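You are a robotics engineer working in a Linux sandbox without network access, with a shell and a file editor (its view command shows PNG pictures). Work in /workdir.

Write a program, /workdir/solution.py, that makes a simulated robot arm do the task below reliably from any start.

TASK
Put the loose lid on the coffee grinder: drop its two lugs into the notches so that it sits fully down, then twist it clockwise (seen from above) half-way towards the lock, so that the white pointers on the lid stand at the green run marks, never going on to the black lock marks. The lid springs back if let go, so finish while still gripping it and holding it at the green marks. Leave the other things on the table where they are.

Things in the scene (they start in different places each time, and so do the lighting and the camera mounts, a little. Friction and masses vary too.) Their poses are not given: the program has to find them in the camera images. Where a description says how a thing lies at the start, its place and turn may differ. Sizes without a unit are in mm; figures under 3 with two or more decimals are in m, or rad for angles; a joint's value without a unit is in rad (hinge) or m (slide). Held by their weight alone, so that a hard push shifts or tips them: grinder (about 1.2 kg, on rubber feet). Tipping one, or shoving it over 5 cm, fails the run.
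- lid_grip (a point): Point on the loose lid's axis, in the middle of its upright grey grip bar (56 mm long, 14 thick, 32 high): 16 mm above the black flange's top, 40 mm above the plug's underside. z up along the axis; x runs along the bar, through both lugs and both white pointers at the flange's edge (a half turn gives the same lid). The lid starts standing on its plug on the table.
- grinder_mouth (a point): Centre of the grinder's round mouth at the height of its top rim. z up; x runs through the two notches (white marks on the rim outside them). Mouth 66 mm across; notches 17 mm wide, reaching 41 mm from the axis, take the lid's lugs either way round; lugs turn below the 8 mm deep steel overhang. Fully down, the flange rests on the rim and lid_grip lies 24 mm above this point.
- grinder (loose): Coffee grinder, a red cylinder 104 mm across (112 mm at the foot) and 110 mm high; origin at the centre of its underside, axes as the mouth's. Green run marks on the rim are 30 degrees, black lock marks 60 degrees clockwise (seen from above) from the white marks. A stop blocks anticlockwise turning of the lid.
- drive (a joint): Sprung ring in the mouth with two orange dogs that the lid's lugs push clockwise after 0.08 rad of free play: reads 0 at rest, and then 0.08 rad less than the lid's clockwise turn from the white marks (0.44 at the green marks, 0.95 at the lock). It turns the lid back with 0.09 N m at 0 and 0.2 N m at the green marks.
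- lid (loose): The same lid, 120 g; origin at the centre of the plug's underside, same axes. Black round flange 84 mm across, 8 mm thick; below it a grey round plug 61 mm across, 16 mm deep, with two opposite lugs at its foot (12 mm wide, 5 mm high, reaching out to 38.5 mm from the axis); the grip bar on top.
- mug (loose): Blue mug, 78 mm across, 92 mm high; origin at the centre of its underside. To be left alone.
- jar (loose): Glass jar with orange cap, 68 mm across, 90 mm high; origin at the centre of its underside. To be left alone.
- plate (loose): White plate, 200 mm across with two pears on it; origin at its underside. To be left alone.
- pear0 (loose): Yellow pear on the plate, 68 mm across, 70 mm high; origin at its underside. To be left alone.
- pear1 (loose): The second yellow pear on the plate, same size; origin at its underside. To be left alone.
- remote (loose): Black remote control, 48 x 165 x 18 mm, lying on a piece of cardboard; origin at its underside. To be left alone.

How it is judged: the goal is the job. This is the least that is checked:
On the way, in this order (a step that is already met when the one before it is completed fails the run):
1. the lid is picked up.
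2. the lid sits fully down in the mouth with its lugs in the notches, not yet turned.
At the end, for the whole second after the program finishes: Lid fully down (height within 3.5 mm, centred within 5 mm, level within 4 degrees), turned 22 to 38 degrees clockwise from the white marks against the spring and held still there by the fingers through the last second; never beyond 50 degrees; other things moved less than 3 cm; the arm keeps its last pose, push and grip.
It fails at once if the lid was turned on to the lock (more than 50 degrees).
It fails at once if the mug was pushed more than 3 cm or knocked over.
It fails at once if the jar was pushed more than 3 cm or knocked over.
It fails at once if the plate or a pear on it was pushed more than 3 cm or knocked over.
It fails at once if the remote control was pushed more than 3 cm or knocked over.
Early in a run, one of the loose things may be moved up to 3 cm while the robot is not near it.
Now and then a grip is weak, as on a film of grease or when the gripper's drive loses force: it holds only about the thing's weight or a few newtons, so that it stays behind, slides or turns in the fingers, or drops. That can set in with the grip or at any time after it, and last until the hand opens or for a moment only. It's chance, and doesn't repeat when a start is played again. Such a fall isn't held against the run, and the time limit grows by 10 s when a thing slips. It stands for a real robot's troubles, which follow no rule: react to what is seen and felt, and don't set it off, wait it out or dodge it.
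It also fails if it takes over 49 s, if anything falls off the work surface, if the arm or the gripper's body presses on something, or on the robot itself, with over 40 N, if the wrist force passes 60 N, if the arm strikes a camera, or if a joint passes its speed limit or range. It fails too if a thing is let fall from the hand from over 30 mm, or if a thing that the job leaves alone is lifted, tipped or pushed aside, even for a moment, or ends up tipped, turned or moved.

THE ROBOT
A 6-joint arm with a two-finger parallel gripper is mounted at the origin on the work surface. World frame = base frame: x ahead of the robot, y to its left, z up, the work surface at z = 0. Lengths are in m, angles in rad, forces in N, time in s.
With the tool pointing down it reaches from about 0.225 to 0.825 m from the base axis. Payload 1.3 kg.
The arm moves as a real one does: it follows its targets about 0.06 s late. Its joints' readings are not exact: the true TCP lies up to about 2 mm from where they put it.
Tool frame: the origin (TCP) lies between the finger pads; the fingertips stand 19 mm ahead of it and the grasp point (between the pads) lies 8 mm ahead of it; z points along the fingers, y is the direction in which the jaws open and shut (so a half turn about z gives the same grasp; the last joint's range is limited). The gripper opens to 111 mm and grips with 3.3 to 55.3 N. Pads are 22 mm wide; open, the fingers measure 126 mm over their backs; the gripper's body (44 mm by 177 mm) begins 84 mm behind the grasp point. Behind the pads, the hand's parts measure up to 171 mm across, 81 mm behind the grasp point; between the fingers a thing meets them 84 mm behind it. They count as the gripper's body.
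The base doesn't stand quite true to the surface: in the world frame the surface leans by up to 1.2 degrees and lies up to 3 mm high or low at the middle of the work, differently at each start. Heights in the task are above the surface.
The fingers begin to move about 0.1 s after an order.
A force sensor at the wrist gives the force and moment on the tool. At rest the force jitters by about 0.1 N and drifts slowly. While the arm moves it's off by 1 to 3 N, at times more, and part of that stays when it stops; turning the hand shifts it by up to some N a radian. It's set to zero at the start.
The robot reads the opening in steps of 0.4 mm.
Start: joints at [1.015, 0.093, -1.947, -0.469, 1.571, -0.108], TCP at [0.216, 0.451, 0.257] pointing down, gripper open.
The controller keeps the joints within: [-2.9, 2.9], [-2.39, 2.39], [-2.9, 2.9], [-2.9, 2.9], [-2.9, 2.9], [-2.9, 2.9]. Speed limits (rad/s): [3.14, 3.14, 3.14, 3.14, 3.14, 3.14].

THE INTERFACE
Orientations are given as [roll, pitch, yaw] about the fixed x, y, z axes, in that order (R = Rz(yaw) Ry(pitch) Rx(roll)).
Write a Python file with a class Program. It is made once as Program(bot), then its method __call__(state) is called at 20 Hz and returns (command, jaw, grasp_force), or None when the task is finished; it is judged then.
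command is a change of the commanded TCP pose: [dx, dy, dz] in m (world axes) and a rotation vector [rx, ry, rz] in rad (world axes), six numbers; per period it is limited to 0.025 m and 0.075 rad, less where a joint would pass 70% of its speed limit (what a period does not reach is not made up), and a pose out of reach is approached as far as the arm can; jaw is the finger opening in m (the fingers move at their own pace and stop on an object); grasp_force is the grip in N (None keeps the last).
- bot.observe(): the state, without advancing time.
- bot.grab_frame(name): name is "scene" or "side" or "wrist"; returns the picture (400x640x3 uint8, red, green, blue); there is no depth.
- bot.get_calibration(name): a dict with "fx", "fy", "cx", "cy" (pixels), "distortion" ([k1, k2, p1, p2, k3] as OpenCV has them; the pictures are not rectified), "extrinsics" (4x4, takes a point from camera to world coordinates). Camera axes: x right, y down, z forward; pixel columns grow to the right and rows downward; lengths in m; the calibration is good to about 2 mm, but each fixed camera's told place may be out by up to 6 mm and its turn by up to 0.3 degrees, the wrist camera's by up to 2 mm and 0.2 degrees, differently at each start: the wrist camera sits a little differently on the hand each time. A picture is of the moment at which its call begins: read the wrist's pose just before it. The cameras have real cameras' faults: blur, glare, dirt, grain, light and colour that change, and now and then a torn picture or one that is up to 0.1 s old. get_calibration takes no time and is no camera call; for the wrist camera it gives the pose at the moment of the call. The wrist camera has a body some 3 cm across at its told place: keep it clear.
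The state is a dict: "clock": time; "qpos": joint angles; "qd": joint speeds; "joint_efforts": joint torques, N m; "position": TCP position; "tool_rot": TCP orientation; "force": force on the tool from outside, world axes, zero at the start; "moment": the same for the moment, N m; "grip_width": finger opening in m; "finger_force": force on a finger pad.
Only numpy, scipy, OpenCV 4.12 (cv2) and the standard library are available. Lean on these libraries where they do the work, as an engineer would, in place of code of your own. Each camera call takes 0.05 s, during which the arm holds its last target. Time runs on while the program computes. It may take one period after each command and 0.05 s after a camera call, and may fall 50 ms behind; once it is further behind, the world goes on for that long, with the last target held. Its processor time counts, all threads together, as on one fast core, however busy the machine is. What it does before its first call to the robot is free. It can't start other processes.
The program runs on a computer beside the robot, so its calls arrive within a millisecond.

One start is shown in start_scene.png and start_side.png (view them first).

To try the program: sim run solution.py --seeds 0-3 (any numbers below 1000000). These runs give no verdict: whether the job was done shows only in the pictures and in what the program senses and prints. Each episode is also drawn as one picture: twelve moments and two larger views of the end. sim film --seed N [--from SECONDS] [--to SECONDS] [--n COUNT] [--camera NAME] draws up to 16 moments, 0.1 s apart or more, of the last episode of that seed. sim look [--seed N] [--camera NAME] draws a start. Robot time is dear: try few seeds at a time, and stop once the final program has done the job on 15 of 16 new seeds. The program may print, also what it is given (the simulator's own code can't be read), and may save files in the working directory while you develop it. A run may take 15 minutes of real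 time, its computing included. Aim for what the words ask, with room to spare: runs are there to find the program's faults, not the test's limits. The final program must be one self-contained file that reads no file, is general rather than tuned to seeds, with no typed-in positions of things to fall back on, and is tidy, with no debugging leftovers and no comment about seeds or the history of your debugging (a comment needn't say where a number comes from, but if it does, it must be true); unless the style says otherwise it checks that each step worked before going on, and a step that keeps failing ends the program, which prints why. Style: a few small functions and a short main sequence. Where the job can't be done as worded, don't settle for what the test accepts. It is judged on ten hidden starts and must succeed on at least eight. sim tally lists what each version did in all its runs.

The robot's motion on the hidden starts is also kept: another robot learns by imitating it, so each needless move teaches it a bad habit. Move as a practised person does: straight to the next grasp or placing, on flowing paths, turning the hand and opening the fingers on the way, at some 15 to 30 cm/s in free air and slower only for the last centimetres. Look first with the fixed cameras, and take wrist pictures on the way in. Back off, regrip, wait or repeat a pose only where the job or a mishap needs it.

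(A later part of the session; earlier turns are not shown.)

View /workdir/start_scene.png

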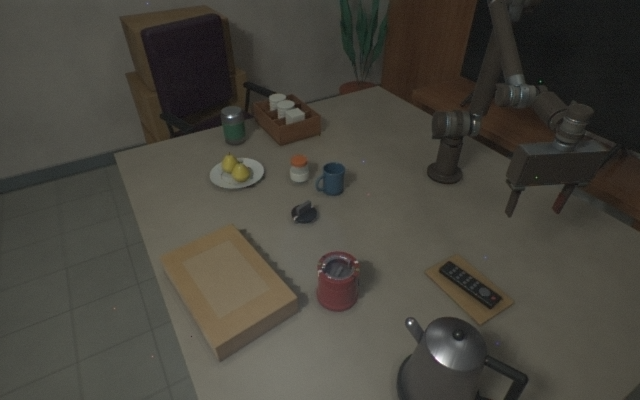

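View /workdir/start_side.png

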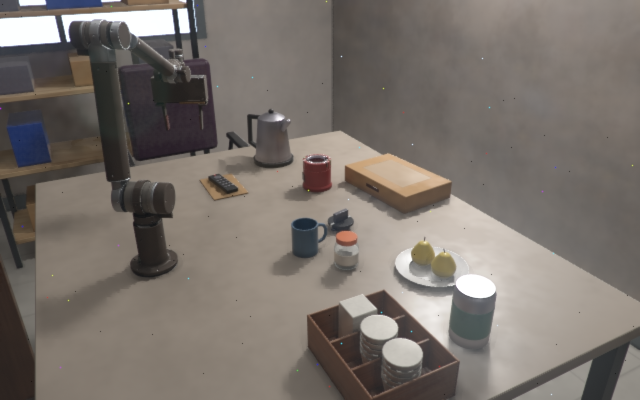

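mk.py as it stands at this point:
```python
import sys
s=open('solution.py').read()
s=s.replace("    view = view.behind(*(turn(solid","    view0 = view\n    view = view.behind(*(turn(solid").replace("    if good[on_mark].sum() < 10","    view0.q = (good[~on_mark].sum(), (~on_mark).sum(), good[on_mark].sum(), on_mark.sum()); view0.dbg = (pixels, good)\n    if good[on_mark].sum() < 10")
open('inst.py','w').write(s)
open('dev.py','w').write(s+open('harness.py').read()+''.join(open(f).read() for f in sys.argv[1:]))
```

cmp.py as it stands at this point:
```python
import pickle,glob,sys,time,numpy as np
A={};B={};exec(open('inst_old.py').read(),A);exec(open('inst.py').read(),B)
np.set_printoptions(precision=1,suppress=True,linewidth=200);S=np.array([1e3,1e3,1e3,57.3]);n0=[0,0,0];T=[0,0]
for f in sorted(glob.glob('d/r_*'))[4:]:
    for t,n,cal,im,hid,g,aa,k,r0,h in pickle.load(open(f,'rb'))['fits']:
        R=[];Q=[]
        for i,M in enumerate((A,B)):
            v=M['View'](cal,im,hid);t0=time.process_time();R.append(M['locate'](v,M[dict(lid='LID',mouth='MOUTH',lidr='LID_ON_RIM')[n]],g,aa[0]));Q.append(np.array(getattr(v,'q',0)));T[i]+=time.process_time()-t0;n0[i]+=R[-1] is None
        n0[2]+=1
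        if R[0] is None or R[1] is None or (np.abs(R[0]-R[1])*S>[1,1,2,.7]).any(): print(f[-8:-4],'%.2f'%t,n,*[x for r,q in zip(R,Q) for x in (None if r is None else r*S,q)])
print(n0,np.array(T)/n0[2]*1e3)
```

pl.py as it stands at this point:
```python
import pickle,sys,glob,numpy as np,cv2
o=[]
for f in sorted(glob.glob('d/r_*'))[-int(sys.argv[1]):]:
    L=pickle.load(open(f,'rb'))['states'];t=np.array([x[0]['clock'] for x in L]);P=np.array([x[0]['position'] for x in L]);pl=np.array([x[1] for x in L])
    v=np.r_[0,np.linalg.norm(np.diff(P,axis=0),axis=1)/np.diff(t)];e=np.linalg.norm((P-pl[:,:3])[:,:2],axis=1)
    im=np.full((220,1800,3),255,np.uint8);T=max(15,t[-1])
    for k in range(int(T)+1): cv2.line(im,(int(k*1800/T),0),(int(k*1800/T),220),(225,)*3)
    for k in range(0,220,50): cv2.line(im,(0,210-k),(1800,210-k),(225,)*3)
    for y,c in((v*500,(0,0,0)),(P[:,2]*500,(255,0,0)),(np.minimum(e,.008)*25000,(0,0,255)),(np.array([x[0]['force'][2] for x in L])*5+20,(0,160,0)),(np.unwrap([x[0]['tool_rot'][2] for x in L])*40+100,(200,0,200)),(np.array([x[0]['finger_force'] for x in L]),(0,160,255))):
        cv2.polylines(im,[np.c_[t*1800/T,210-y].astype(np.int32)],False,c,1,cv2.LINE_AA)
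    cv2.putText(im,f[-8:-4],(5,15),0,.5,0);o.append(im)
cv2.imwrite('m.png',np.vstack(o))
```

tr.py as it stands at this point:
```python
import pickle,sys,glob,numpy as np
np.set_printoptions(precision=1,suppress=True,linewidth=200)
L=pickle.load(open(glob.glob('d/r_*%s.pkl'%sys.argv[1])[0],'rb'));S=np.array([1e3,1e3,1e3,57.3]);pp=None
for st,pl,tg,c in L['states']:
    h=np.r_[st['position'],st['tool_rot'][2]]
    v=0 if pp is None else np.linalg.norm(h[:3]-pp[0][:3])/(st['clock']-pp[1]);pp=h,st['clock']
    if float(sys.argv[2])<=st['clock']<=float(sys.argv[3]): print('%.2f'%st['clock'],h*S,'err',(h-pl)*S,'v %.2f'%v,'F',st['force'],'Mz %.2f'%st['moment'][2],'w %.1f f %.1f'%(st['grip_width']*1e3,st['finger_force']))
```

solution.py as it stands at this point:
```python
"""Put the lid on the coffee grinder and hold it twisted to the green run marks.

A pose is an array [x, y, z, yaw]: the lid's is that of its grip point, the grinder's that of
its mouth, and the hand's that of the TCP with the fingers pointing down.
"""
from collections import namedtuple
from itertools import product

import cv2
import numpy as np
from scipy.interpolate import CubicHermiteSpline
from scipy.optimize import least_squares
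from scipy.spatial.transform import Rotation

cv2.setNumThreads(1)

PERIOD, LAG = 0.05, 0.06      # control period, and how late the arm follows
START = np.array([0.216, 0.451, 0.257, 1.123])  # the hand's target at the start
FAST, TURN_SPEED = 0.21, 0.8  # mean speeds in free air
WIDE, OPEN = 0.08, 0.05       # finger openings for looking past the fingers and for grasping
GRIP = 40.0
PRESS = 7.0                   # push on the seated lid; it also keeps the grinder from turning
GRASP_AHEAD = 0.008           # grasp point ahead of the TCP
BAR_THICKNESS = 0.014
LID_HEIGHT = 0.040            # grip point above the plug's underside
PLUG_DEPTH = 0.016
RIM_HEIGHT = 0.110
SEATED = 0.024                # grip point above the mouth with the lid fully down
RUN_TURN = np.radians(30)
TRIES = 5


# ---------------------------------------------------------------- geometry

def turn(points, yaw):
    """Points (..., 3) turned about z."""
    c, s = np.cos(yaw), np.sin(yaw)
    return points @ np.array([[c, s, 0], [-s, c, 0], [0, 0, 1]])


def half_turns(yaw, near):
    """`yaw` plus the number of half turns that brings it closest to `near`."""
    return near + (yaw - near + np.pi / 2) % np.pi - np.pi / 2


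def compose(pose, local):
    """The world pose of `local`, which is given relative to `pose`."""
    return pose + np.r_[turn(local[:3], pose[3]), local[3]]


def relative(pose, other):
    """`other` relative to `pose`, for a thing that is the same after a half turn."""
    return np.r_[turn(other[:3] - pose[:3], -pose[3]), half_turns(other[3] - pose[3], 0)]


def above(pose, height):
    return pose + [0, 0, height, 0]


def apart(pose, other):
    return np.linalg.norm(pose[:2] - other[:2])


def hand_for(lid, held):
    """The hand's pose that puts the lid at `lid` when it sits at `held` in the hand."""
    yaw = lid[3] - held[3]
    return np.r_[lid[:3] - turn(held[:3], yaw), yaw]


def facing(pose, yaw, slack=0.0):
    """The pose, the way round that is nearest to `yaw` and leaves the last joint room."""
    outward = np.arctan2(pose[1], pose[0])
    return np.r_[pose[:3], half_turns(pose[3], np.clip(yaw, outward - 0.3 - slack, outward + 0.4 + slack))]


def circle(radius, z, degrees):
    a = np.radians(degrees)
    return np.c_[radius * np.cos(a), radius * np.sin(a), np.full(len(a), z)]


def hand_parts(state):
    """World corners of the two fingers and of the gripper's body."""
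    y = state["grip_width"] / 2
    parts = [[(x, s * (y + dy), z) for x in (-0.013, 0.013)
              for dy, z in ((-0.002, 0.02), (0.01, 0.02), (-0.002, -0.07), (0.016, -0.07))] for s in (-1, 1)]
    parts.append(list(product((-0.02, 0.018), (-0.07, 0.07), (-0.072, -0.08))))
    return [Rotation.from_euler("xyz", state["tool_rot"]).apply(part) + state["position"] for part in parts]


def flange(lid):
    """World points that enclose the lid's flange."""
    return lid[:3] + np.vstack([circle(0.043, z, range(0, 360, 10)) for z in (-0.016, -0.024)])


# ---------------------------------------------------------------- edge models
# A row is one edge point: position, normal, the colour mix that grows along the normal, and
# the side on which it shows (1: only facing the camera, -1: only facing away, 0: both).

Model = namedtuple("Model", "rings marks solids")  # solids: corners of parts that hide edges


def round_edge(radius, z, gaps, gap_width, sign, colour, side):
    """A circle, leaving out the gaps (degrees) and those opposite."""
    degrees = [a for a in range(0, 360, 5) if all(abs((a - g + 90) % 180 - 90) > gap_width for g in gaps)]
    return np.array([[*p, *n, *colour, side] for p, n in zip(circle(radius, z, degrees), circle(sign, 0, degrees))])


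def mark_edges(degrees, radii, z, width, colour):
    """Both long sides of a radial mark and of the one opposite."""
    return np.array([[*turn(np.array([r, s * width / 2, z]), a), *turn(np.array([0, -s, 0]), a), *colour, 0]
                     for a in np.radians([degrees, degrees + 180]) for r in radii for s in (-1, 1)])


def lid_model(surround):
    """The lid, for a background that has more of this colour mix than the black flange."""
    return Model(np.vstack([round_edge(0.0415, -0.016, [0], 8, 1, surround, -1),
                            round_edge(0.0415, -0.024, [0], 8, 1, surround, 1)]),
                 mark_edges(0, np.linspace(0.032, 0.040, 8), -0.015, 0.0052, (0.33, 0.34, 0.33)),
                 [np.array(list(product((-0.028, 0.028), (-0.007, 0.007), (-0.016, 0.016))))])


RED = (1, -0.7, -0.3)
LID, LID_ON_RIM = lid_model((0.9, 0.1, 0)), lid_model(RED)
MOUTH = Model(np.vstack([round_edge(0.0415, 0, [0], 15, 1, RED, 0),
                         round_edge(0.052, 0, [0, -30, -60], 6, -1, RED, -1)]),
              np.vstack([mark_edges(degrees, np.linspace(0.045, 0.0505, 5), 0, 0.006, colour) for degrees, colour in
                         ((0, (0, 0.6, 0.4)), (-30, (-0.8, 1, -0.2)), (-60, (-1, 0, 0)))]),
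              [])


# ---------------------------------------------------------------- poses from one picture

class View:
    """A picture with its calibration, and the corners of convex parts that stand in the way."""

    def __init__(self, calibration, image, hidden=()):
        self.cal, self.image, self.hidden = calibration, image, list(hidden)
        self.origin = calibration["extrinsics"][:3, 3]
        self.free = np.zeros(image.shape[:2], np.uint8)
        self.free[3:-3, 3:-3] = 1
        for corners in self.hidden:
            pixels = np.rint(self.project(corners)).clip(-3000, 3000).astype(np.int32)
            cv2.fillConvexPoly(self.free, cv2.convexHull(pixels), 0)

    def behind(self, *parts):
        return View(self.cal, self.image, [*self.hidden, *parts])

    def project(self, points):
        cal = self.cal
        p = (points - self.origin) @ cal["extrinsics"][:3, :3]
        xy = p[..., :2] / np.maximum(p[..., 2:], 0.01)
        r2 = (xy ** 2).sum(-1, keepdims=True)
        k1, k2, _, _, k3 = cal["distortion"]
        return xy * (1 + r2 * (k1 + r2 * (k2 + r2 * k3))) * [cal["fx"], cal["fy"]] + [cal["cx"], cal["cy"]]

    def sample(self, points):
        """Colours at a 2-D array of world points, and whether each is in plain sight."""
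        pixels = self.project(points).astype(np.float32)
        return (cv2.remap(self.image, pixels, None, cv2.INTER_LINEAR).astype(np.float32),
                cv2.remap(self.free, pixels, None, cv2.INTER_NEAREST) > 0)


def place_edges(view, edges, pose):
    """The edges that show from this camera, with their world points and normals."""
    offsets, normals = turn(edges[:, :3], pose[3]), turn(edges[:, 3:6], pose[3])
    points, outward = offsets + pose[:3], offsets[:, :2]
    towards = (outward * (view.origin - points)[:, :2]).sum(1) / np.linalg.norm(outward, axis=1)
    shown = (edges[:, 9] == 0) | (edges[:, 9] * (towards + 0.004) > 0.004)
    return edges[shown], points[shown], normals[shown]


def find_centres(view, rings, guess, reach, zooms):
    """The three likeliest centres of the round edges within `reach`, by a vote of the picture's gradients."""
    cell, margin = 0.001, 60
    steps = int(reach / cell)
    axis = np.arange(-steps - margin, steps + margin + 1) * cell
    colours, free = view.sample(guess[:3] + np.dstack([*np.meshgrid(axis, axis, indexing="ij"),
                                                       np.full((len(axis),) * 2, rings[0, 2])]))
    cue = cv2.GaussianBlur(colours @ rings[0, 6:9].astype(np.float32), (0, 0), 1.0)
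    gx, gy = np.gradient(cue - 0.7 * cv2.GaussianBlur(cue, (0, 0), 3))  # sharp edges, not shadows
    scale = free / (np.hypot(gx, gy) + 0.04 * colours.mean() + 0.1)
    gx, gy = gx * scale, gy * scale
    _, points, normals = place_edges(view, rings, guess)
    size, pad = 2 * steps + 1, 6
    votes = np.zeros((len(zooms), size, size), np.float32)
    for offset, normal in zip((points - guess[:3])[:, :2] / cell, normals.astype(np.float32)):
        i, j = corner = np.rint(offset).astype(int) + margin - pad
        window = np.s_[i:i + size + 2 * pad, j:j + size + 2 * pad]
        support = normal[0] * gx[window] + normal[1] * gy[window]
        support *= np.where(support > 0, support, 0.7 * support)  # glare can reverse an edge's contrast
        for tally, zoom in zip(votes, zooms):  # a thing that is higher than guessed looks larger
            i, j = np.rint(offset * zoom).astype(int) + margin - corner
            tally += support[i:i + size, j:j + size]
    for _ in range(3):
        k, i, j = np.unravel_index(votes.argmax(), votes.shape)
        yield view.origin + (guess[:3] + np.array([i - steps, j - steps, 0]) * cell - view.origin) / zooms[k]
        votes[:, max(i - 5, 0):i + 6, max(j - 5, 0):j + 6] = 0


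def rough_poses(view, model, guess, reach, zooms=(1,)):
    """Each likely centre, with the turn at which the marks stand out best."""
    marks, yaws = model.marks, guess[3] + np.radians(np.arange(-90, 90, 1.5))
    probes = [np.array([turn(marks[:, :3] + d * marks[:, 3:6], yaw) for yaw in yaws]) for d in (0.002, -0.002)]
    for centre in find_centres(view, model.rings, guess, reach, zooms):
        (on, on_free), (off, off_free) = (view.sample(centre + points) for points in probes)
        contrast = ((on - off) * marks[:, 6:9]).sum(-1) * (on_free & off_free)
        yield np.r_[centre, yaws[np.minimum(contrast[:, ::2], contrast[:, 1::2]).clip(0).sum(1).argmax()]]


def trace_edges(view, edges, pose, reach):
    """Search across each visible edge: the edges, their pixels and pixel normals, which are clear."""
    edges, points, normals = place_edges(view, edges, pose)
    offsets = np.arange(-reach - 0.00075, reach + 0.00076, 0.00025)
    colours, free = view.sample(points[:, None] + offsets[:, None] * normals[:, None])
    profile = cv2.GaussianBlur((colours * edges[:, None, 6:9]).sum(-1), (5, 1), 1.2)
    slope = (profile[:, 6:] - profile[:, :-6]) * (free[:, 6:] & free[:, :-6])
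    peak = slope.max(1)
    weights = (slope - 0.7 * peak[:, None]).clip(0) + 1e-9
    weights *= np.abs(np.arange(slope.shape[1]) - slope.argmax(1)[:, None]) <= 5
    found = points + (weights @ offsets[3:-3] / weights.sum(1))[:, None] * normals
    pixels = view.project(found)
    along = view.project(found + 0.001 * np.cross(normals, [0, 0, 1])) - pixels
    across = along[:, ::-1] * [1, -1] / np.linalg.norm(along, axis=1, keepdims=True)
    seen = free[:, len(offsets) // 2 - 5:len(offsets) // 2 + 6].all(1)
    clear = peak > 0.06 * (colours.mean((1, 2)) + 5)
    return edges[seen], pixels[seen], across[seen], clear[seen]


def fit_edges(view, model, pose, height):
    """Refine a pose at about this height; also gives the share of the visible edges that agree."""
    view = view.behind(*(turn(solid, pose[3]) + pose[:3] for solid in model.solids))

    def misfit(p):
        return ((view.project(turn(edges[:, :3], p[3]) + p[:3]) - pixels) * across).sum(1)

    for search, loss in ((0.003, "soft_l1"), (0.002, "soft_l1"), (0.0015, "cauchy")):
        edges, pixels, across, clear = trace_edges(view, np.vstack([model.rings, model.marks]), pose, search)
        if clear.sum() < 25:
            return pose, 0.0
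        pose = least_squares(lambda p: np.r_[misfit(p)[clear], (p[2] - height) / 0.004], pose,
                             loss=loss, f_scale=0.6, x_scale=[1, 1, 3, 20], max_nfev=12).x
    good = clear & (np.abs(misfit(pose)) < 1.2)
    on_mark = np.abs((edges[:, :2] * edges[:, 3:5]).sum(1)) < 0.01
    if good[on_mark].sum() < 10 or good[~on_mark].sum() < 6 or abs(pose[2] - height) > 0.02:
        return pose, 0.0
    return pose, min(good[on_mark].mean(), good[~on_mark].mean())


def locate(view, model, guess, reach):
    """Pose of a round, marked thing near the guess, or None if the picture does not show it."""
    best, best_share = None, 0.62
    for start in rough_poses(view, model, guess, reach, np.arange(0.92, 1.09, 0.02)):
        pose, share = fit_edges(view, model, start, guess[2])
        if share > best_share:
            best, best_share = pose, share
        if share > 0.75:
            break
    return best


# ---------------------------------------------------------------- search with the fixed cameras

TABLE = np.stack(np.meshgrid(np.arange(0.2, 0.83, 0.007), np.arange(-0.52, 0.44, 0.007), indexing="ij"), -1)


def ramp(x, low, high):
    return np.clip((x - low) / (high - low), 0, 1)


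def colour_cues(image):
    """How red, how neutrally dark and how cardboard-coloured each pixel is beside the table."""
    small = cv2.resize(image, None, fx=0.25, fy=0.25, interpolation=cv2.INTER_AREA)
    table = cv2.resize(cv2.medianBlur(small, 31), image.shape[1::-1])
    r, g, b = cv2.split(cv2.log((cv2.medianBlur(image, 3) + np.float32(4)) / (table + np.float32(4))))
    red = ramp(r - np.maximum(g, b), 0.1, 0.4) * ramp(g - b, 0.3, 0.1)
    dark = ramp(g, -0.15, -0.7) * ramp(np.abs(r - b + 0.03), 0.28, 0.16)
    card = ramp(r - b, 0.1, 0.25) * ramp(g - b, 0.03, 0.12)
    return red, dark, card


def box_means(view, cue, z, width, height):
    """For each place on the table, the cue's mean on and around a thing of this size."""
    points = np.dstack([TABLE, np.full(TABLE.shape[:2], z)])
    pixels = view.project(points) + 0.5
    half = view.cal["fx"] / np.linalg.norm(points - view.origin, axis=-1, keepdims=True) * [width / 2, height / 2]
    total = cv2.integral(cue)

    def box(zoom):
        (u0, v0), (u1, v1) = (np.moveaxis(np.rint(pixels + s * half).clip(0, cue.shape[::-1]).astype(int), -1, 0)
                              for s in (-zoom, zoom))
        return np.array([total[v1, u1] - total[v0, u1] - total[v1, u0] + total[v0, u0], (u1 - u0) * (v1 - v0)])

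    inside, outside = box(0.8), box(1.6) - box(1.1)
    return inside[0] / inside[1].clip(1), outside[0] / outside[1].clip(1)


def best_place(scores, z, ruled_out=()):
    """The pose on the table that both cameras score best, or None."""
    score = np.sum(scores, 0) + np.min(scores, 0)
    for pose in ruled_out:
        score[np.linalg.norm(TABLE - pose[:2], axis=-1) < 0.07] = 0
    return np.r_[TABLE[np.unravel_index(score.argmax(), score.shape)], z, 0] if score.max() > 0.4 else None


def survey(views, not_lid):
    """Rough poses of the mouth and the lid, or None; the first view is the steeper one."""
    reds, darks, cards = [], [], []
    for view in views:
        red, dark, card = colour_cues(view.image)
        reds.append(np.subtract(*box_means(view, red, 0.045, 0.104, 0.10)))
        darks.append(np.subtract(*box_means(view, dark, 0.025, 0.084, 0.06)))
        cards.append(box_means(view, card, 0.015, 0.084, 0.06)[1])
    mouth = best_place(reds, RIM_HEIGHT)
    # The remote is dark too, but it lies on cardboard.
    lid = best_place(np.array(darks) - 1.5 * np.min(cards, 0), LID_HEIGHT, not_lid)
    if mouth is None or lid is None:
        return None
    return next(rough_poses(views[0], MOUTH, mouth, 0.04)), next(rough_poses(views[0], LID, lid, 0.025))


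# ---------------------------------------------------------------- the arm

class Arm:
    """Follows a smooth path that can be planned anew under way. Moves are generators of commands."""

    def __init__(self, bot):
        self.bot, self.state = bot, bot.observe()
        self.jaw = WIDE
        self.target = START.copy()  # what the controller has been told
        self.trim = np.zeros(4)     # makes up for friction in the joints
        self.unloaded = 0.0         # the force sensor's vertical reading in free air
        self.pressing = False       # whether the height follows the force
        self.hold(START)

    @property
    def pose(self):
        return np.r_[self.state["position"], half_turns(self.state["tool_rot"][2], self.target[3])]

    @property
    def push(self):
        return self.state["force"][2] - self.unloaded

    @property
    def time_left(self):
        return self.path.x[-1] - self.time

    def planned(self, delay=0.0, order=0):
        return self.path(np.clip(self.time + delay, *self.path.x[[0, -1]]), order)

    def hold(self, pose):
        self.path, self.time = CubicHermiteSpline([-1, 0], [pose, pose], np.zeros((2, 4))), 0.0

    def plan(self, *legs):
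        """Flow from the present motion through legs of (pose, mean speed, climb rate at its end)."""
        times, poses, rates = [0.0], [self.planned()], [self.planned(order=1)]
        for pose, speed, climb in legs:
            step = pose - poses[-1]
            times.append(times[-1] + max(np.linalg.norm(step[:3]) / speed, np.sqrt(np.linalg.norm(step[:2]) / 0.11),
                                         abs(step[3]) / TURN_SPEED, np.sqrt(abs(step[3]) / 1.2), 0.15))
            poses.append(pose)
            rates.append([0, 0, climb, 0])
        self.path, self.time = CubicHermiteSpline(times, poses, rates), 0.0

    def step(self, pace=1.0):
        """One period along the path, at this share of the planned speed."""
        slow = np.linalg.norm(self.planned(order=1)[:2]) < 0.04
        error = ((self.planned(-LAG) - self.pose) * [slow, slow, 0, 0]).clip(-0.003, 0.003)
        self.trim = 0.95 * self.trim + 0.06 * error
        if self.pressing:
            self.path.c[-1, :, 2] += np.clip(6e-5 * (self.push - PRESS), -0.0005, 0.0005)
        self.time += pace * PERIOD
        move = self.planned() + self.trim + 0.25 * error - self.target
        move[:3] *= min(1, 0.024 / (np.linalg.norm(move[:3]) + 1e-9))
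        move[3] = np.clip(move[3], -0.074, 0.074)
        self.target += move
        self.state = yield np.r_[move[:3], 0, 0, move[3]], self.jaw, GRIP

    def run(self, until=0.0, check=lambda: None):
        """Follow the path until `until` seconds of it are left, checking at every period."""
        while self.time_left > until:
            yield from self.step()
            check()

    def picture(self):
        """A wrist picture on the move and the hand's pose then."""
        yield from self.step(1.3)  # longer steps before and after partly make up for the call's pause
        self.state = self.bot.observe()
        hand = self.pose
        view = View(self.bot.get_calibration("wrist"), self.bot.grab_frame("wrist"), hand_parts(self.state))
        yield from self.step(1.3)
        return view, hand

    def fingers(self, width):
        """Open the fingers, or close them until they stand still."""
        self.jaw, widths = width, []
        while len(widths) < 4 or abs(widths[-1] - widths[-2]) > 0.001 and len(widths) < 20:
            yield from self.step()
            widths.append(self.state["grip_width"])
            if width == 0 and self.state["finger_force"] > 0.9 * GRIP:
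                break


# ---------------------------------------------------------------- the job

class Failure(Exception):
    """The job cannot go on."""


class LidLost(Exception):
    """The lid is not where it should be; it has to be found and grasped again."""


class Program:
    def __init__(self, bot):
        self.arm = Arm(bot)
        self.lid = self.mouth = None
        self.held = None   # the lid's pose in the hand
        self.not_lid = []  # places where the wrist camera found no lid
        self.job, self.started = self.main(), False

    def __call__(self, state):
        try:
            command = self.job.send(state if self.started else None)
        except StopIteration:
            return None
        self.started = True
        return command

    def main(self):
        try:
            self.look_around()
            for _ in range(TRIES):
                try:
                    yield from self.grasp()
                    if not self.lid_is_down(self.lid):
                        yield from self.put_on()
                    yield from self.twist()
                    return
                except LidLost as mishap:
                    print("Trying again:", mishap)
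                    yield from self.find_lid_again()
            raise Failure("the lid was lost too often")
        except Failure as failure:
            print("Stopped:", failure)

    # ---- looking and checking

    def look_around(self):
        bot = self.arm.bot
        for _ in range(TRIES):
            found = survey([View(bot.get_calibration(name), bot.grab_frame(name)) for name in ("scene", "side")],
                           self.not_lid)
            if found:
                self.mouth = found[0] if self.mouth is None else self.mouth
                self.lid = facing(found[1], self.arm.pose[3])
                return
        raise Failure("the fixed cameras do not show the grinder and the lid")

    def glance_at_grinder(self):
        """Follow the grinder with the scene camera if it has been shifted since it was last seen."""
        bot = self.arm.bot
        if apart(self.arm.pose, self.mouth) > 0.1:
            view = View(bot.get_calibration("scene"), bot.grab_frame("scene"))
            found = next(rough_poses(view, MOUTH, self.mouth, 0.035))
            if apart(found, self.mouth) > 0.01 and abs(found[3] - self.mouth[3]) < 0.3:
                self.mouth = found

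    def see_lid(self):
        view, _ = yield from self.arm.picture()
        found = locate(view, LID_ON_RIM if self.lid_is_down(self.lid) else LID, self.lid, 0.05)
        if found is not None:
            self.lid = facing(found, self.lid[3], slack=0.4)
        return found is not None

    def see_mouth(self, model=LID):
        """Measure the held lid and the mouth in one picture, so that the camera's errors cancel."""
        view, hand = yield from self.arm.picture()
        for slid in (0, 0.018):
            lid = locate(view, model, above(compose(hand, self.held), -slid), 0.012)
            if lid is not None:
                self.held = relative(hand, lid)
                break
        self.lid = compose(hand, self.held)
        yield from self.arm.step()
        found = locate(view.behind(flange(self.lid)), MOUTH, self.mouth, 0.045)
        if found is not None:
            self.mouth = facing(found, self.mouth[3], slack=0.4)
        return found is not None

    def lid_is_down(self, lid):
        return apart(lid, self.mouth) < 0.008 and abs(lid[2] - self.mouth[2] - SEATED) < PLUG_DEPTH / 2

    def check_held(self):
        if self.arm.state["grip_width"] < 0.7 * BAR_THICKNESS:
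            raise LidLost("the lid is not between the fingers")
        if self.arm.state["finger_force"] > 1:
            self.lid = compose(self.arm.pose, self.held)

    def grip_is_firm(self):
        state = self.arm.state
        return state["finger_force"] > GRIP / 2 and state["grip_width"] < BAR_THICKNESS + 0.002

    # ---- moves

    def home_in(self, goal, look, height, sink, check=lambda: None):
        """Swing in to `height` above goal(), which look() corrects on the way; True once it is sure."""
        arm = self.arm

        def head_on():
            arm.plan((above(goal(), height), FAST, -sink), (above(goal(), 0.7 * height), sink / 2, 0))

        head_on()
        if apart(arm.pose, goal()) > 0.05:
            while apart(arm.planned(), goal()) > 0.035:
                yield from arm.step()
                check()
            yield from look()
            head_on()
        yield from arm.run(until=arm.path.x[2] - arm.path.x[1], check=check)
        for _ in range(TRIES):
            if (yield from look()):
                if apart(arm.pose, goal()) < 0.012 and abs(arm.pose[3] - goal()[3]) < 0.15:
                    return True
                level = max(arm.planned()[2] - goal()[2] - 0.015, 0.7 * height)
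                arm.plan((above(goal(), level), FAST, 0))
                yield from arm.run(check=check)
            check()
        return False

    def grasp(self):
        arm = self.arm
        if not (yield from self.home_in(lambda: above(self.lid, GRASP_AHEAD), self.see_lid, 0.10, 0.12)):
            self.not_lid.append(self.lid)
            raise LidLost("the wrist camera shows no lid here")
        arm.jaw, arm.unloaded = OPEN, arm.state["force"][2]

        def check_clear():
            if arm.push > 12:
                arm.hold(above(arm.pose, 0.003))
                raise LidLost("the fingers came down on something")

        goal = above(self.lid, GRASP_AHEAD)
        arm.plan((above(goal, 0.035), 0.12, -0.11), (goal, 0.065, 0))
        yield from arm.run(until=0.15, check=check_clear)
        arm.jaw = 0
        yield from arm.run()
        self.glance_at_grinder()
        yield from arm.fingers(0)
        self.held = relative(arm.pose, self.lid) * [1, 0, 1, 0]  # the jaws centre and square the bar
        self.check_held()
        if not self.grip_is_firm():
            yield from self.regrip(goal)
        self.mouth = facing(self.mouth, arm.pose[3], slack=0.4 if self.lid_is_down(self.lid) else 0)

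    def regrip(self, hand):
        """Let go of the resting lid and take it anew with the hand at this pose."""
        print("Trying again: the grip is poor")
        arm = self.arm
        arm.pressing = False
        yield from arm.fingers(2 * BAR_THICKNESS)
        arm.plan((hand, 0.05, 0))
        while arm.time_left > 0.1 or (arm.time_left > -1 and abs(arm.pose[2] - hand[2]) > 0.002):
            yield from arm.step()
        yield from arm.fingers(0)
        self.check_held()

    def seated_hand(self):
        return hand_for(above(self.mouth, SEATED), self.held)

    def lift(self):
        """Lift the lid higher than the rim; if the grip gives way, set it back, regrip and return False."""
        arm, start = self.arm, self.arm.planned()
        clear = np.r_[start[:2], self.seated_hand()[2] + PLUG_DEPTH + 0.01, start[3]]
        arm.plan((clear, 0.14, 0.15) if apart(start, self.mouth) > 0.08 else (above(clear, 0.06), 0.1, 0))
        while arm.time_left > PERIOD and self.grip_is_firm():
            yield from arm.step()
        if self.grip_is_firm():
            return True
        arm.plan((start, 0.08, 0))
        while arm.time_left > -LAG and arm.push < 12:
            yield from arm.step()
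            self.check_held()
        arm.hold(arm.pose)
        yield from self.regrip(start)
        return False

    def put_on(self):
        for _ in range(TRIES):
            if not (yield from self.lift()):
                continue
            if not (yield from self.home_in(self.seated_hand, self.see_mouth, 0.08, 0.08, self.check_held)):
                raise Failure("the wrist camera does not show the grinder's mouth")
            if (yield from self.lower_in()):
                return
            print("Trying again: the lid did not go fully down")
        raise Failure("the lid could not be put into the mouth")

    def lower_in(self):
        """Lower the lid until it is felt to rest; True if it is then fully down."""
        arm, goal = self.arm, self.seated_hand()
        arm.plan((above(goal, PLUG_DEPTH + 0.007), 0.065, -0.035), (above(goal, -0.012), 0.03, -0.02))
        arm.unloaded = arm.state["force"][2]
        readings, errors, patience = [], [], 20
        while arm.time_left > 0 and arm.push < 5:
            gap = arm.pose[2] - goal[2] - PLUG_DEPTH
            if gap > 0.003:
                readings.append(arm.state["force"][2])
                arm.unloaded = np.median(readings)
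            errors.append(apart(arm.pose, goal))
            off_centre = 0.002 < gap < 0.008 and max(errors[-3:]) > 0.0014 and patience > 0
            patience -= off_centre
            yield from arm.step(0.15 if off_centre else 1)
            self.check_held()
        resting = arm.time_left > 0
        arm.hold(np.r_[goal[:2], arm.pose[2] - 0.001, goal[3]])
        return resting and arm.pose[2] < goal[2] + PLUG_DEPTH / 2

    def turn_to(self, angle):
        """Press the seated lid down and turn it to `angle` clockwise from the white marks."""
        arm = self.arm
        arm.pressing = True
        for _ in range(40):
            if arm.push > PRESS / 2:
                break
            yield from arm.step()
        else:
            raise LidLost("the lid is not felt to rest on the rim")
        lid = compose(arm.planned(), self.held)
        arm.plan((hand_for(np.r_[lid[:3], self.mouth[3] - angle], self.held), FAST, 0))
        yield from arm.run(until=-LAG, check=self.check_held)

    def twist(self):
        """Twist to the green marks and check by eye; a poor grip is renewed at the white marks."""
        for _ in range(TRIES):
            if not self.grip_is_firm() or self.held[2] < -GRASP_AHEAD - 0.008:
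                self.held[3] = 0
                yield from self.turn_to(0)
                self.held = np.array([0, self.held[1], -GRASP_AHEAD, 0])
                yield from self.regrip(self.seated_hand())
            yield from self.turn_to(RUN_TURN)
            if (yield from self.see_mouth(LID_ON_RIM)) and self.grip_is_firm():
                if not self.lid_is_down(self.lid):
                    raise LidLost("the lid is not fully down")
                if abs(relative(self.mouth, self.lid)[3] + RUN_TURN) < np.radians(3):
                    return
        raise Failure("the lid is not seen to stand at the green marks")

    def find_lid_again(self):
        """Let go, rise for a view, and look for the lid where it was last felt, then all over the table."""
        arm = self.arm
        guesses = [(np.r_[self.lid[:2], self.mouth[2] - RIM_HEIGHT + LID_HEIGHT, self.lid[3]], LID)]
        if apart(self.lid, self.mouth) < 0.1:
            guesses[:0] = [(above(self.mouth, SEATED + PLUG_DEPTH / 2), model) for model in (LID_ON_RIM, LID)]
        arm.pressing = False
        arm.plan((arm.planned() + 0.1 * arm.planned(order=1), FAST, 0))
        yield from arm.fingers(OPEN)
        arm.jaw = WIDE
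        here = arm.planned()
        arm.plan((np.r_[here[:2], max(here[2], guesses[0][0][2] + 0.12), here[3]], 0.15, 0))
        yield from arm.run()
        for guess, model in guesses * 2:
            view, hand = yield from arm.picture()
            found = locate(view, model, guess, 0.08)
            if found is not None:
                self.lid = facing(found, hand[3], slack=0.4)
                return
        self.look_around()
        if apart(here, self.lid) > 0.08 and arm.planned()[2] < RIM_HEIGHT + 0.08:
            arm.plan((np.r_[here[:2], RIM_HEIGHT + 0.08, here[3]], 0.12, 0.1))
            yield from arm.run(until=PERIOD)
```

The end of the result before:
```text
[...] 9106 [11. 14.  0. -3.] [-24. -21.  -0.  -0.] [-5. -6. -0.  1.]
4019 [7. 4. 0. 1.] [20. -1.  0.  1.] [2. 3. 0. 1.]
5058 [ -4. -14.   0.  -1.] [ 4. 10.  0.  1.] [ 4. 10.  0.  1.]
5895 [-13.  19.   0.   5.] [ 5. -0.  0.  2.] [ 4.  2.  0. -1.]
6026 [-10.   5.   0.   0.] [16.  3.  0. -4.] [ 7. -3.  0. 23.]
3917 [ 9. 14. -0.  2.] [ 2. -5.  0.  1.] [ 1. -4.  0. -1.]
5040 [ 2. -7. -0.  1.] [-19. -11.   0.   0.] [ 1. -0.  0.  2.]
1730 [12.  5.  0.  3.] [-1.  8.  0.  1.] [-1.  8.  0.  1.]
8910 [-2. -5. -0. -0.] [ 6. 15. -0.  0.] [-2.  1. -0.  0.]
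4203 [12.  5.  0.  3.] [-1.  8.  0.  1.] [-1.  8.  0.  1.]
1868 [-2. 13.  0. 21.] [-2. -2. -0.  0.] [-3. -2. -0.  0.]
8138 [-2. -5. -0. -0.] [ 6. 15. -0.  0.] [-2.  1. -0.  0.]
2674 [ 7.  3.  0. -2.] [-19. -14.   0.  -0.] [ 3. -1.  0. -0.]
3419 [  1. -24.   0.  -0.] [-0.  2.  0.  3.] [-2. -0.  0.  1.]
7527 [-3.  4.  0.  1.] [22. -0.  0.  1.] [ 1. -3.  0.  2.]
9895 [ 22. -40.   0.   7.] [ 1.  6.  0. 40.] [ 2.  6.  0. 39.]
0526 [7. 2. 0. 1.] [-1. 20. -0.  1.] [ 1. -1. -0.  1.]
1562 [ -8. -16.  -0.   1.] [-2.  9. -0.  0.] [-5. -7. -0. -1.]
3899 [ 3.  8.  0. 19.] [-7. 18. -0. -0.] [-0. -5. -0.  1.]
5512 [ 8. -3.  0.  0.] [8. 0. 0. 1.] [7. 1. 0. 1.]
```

```bash
cd /workdir; cat > c2.py <<'E'
import pickle,glob
src=open('inst.py').read().replace("    for _ in range(3):\n        k, i","    global DBG; DBG=(votes.max(0).copy(),colours,np.hypot(gx,gy))\n    for _ in range(3):\n        k, i")
exec(src)
np.set_printoptions(precision=1,suppress=True,linewidth=200);S=np.array([1e3,1e3,1e3,57.3]);o=[]
for tag,ts,tr in(('9895',(3.8,4.35),(357.5,-421.2,37,-82.3)),('3419',(3.2,3.75),(610.4,-157.9,34.2,116))):
  for t,n,cal,im,hid,g,aa,k,r0,h in pickle.load(open(glob.glob('d/r_*%s.pkl'%tag)[0],'rb'))['fits']:
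    if min(abs(t-x) for x in ts)<.01:
        v=View(cal,im,hid);print(tag,t,'guess',g*S,'true',tr)
        for p in list(rough_poses(v,LID,g,aa[0],np.arange(.92,1.09,.02)))+[np.array(tr)/S]:
            q,sh=fit_edges(v,LID,p,.04);print('  ',p*S,q*S,round(sh,2),np.array(v.q))
        V,C,G=DBG;V=np.pad(V/V.max()*255,60);x=cv2.applyColorMap(V.astype(np.uint8),cv2.COLORMAP_JET)
        c=((np.array(tr[:2])/1e3-g[:2])*1e3+110).astype(int);cv2.circle(x,(int(c[1]),int(c[0])),6,(255,255,255))
        o.append(np.vstack([C[...,::-1].astype(np.uint8),cv2.cvtColor((G*255).astype(np.uint8),8),x]))
cv2.imwrite('m.png',cv2.resize(np.hstack(o),None,fx=2,fy=2))
E
python3 c2.py
```

View /workdir/m.png

```text
9895 3.8 guess [ 410.  -363.    40.    16.5] true (357.5, -421.2, 37, -82.3)
   [ 364.4 -415.1   20.6  -51. ] [ 361.9 -417.6   13.1  -51.8] 0.0 [32 47 13 28]
   [ 367.6 -405.6   51.7   79.5] [ 367.2 -410.2   41.7   92.6] 0.0 [34 49  0 16]
   [ 364.6 -411.2   13.6  -42. ] [ 358.8 -421.1  -10.   -42.2] 0.0 [23 45 14 28]
   [ 357.5 -421.2   37.   -82.3] [ 356.2 -423.9   40.5  -82.3] 0.85 [39 46 14 14]
9895 4.35 guess [ 410.  -363.    40.    16.5] true (357.5, -421.2, 37, -82.3)
   [ 365.8 -414.8   23.5  -51. ] [ 361.6 -417.1   15.3  -52.9] 0.0 [30 48 11 16]
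   [ 371.8 -406.7   54.6  -58.5] [ 367.2 -413.1   40.7  -59.7] 0.0 [23 46  4 13]
   [ 374.4 -416.5   17.5  -34.5] [ 364.6 -421.5   -4.7  -33. ] 0.0 [20 47 10 15]
   [ 357.5 -421.2   37.   -82.3] [ 354.7 -425.1   35.   -81.9] 0.97 [38 39 15 15]
3419 3.2 guess [ 639.  -110.    40.    40.5] true (610.4, -157.9, 34.2, 116)
   [ 608.2 -147.3   13.9  124.5] [ 605.4 -150.9   -0.4  125. ] 0.0 [34 53  5 16]
   [ 610.2 -162.2   27.5  115.5] [ 609.8 -164.3   23.9  115.1] 0.61 [30 49 16 16]
   [ 609.7 -134.7   62.2    4.5] [ 608.5 -137.4   57.4    6. ] 0.0 [24 45  1 22]
   [ 610.4 -157.9   34.2  116. ] [ 609.6 -163.4   23.8  115.5] 0.58 [28 48 16 16]
3419 3.75 guess [ 639.  -110.    40.    40.5] true (610.4, -157.9, 34.2, 116)
   [ 612.  -155.    40.   118.5] [ 611.9 -155.4   39.2  118.7] 0.62 [32 52 16 16]
   [ 613.4 -141.3   45.1   90. ] [ 611.4 -141.9   45.1   84.9] 0.0 [21 43  2 16]
   [ 612. -149.   40.  123.] [ 611.4 -146.2   40.1  125.1] 0.0 [25 46  6 15]
   [ 610.4 -157.9   34.2  116. ] [ 609.5 -158.1   33.4  117. ] 0.65 [34 52 16 16]
```

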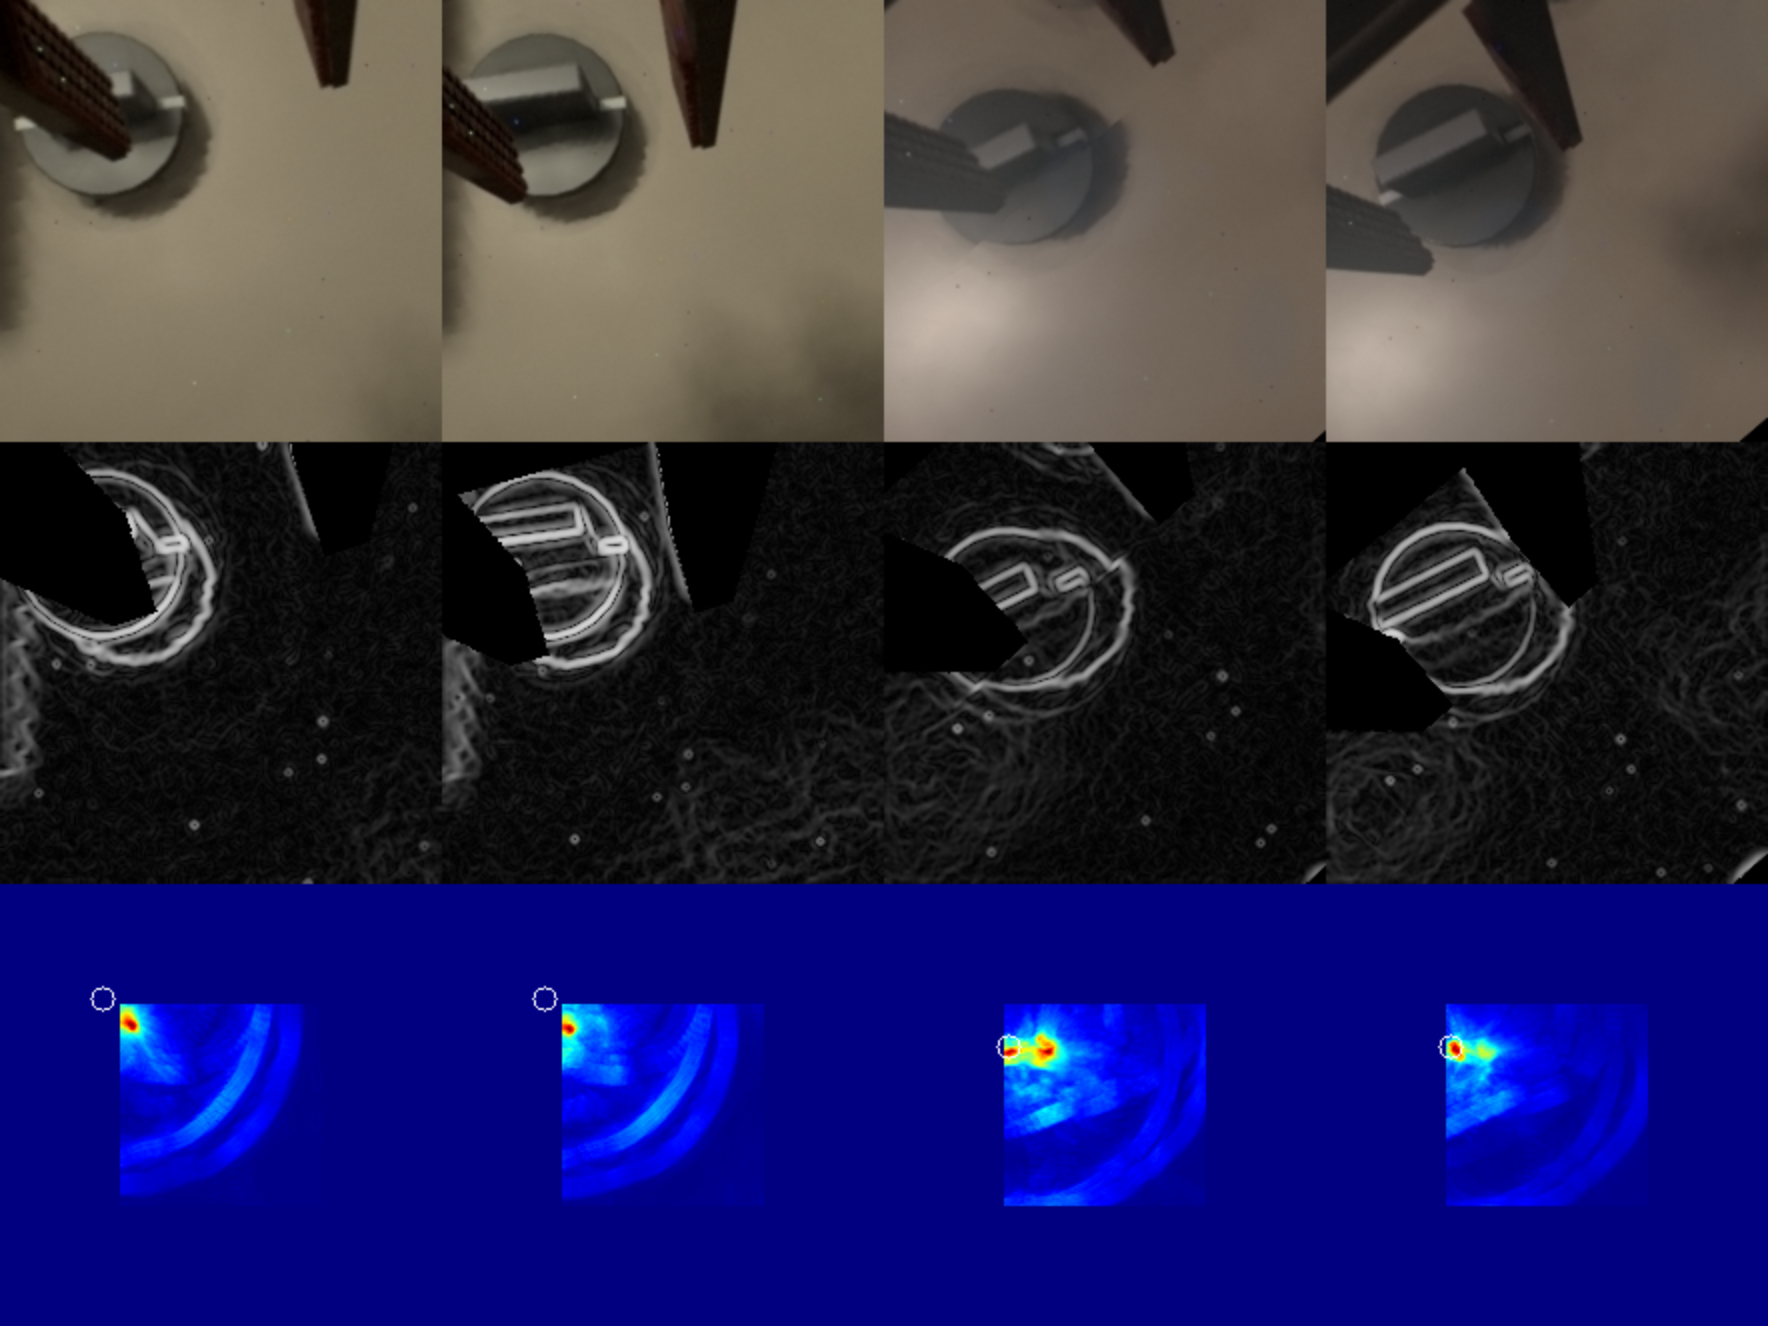

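```bash
cd /workdir; sed -i 's/else LID, self.lid, 0.05)/else LID, self.lid, 0.08)/; s/best, best_share = None, 0.62/best, best_share = None, 0.55/' solution.py; python3 mk.py q.py; sed -i "s/g,aa\[0\]))/g,.08 if n=='lid' and aa[0]>.04 else aa[0]))/" cmp.py; python3 cmp.py | cut -c1-150 | grep -v mouth;  sim run dev.py --seeds 101-102 | grep -v -e drawn -e printed;  sim run dev.py --seeds 108-113 | grep -v -e drawn -e printed; python3 pl.py 8
```

View /workdir/m.png

```text
4617 10.15 lidr [483.1 146.3 135.2 -57.8] [34 43 16 16] [483.6 144.8 137.2 -57. ] [34 44 14 14]
5040 8.90 lid None [22 64  2 16] None [26 65 14 29]
5040 9.05 lid None [27 65 12 25] None [19 66 14 29]
1730 9.10 lid None [40 44 16 16] None [19 43 16 16]
1730 10.75 lid None [44 45 16 16] None [17 43 15 16]
1730 12.45 lid None [43 45 16 16] None [16 44 14 16]
4203 12.15 lid None [41 44 16 16] None [15 44 14 16]
3419 3.20 lid None [33 53  5 16] [ 609.8 -164.3   23.9  115.1] [24 45  1 22]
9895 4.50 lid None [26 47 12 15] [ 355.4 -424.9   37.3   97.6] [24 27 16 16]
9895 4.65 lid None [24 42 10 16] [ 356.1 -424.5   39.6   96.9] [18 22 16 16]
9895 4.80 lid None [19 29  8 16] [ 356.2 -424.3   40.4   96.5] [18 19 16 16]
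9895 4.95 lid None [17 23  9 16] None [18 27 11 16]
[17, 7, 262] [30.1 32. ]
seed 101: ran (15.1 s)
  peaks (forces smoothed over 0.04 s; joint_speed as a share of its limit): {'wrist_N': 5.45, 'joint_speed': 0.4}
    END rel mm/deg [  1.6  -0.7   0.6 -28.9] push 6.7 Mz 0.27
    d/r_1799215963895.pkl
seed 102: ran (12.0 s)
  peaks (forces smoothed over 0.04 s; joint_speed as a share of its limit): {'wrist_N': 9.75, 'joint_speed': 0.37}
    END rel mm/deg [  1.5  -0.4   0.8 -29.4] push 7.7 Mz 0.24
    d/r_1799215961441.pkl
2 run
seed 108: ran (14.2 s)
  peaks (forces smoothed over 0.04 s; joint_speed as a share of its limit): {'wrist_N': 10.81, 'joint_speed': 0.51}
    Trying again: the grip is poor
    END rel mm/deg [  1.2  -0.8   0.3 -28.7] push 7.3 Mz 0.29
    d/r_1799215992713.pkl
seed 109: ran (12.2 s)
  peaks (forces smoothed over 0.04 s; joint_speed as a share of its limit): {'wrist_N': 8.46, 'joint_speed': 0.38}
    END rel mm/deg [  2.1  -0.7  -0.7 -28.6] push 9.1 Mz 0.27
    d/r_1799215986211.pkl
seed 110: ran (12.4 s)
  peaks (forces smoothed over 0.04 s; joint_speed as a share of its limit): {'wrist_N': 10.38, 'joint_speed': 0.49}
    END rel mm/deg [  0.4  -0.    0.5 -29.1] push 6.9 Mz 0.23
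    d/r_1799215986850.pkl
seed 111: ran (12.2 s)
  peaks (forces smoothed over 0.04 s; joint_speed as a share of its limit): {'wrist_N': 6.16, 'joint_speed': 0.4}
    END rel mm/deg [  1.6  -0.5   0.8 -29.6] push 6.6 Mz 0.28
    d/r_1799215986944.pkl
seed 112: ran (11.95 s)
  peaks (forces smoothed over 0.04 s; joint_speed as a share of its limit): {'wrist_N': 11.92, 'joint_speed': 0.37}
    END rel mm/deg [  1.1  -0.1  -0.3 -28.4] push 8.9 Mz 0.27
    d/r_1799216004178.pkl
seed 113: ran (13.45 s)
  peaks (forces smoothed over 0.04 s; joint_speed as a share of its limit): {'wrist_N': 7.99, 'joint_speed': 0.37}
    END rel mm/deg [  1.3  -0.5   0.1 -30.1] push 9.5 Mz 0.28
    d/r_1799216014789.pkl
6 run
```

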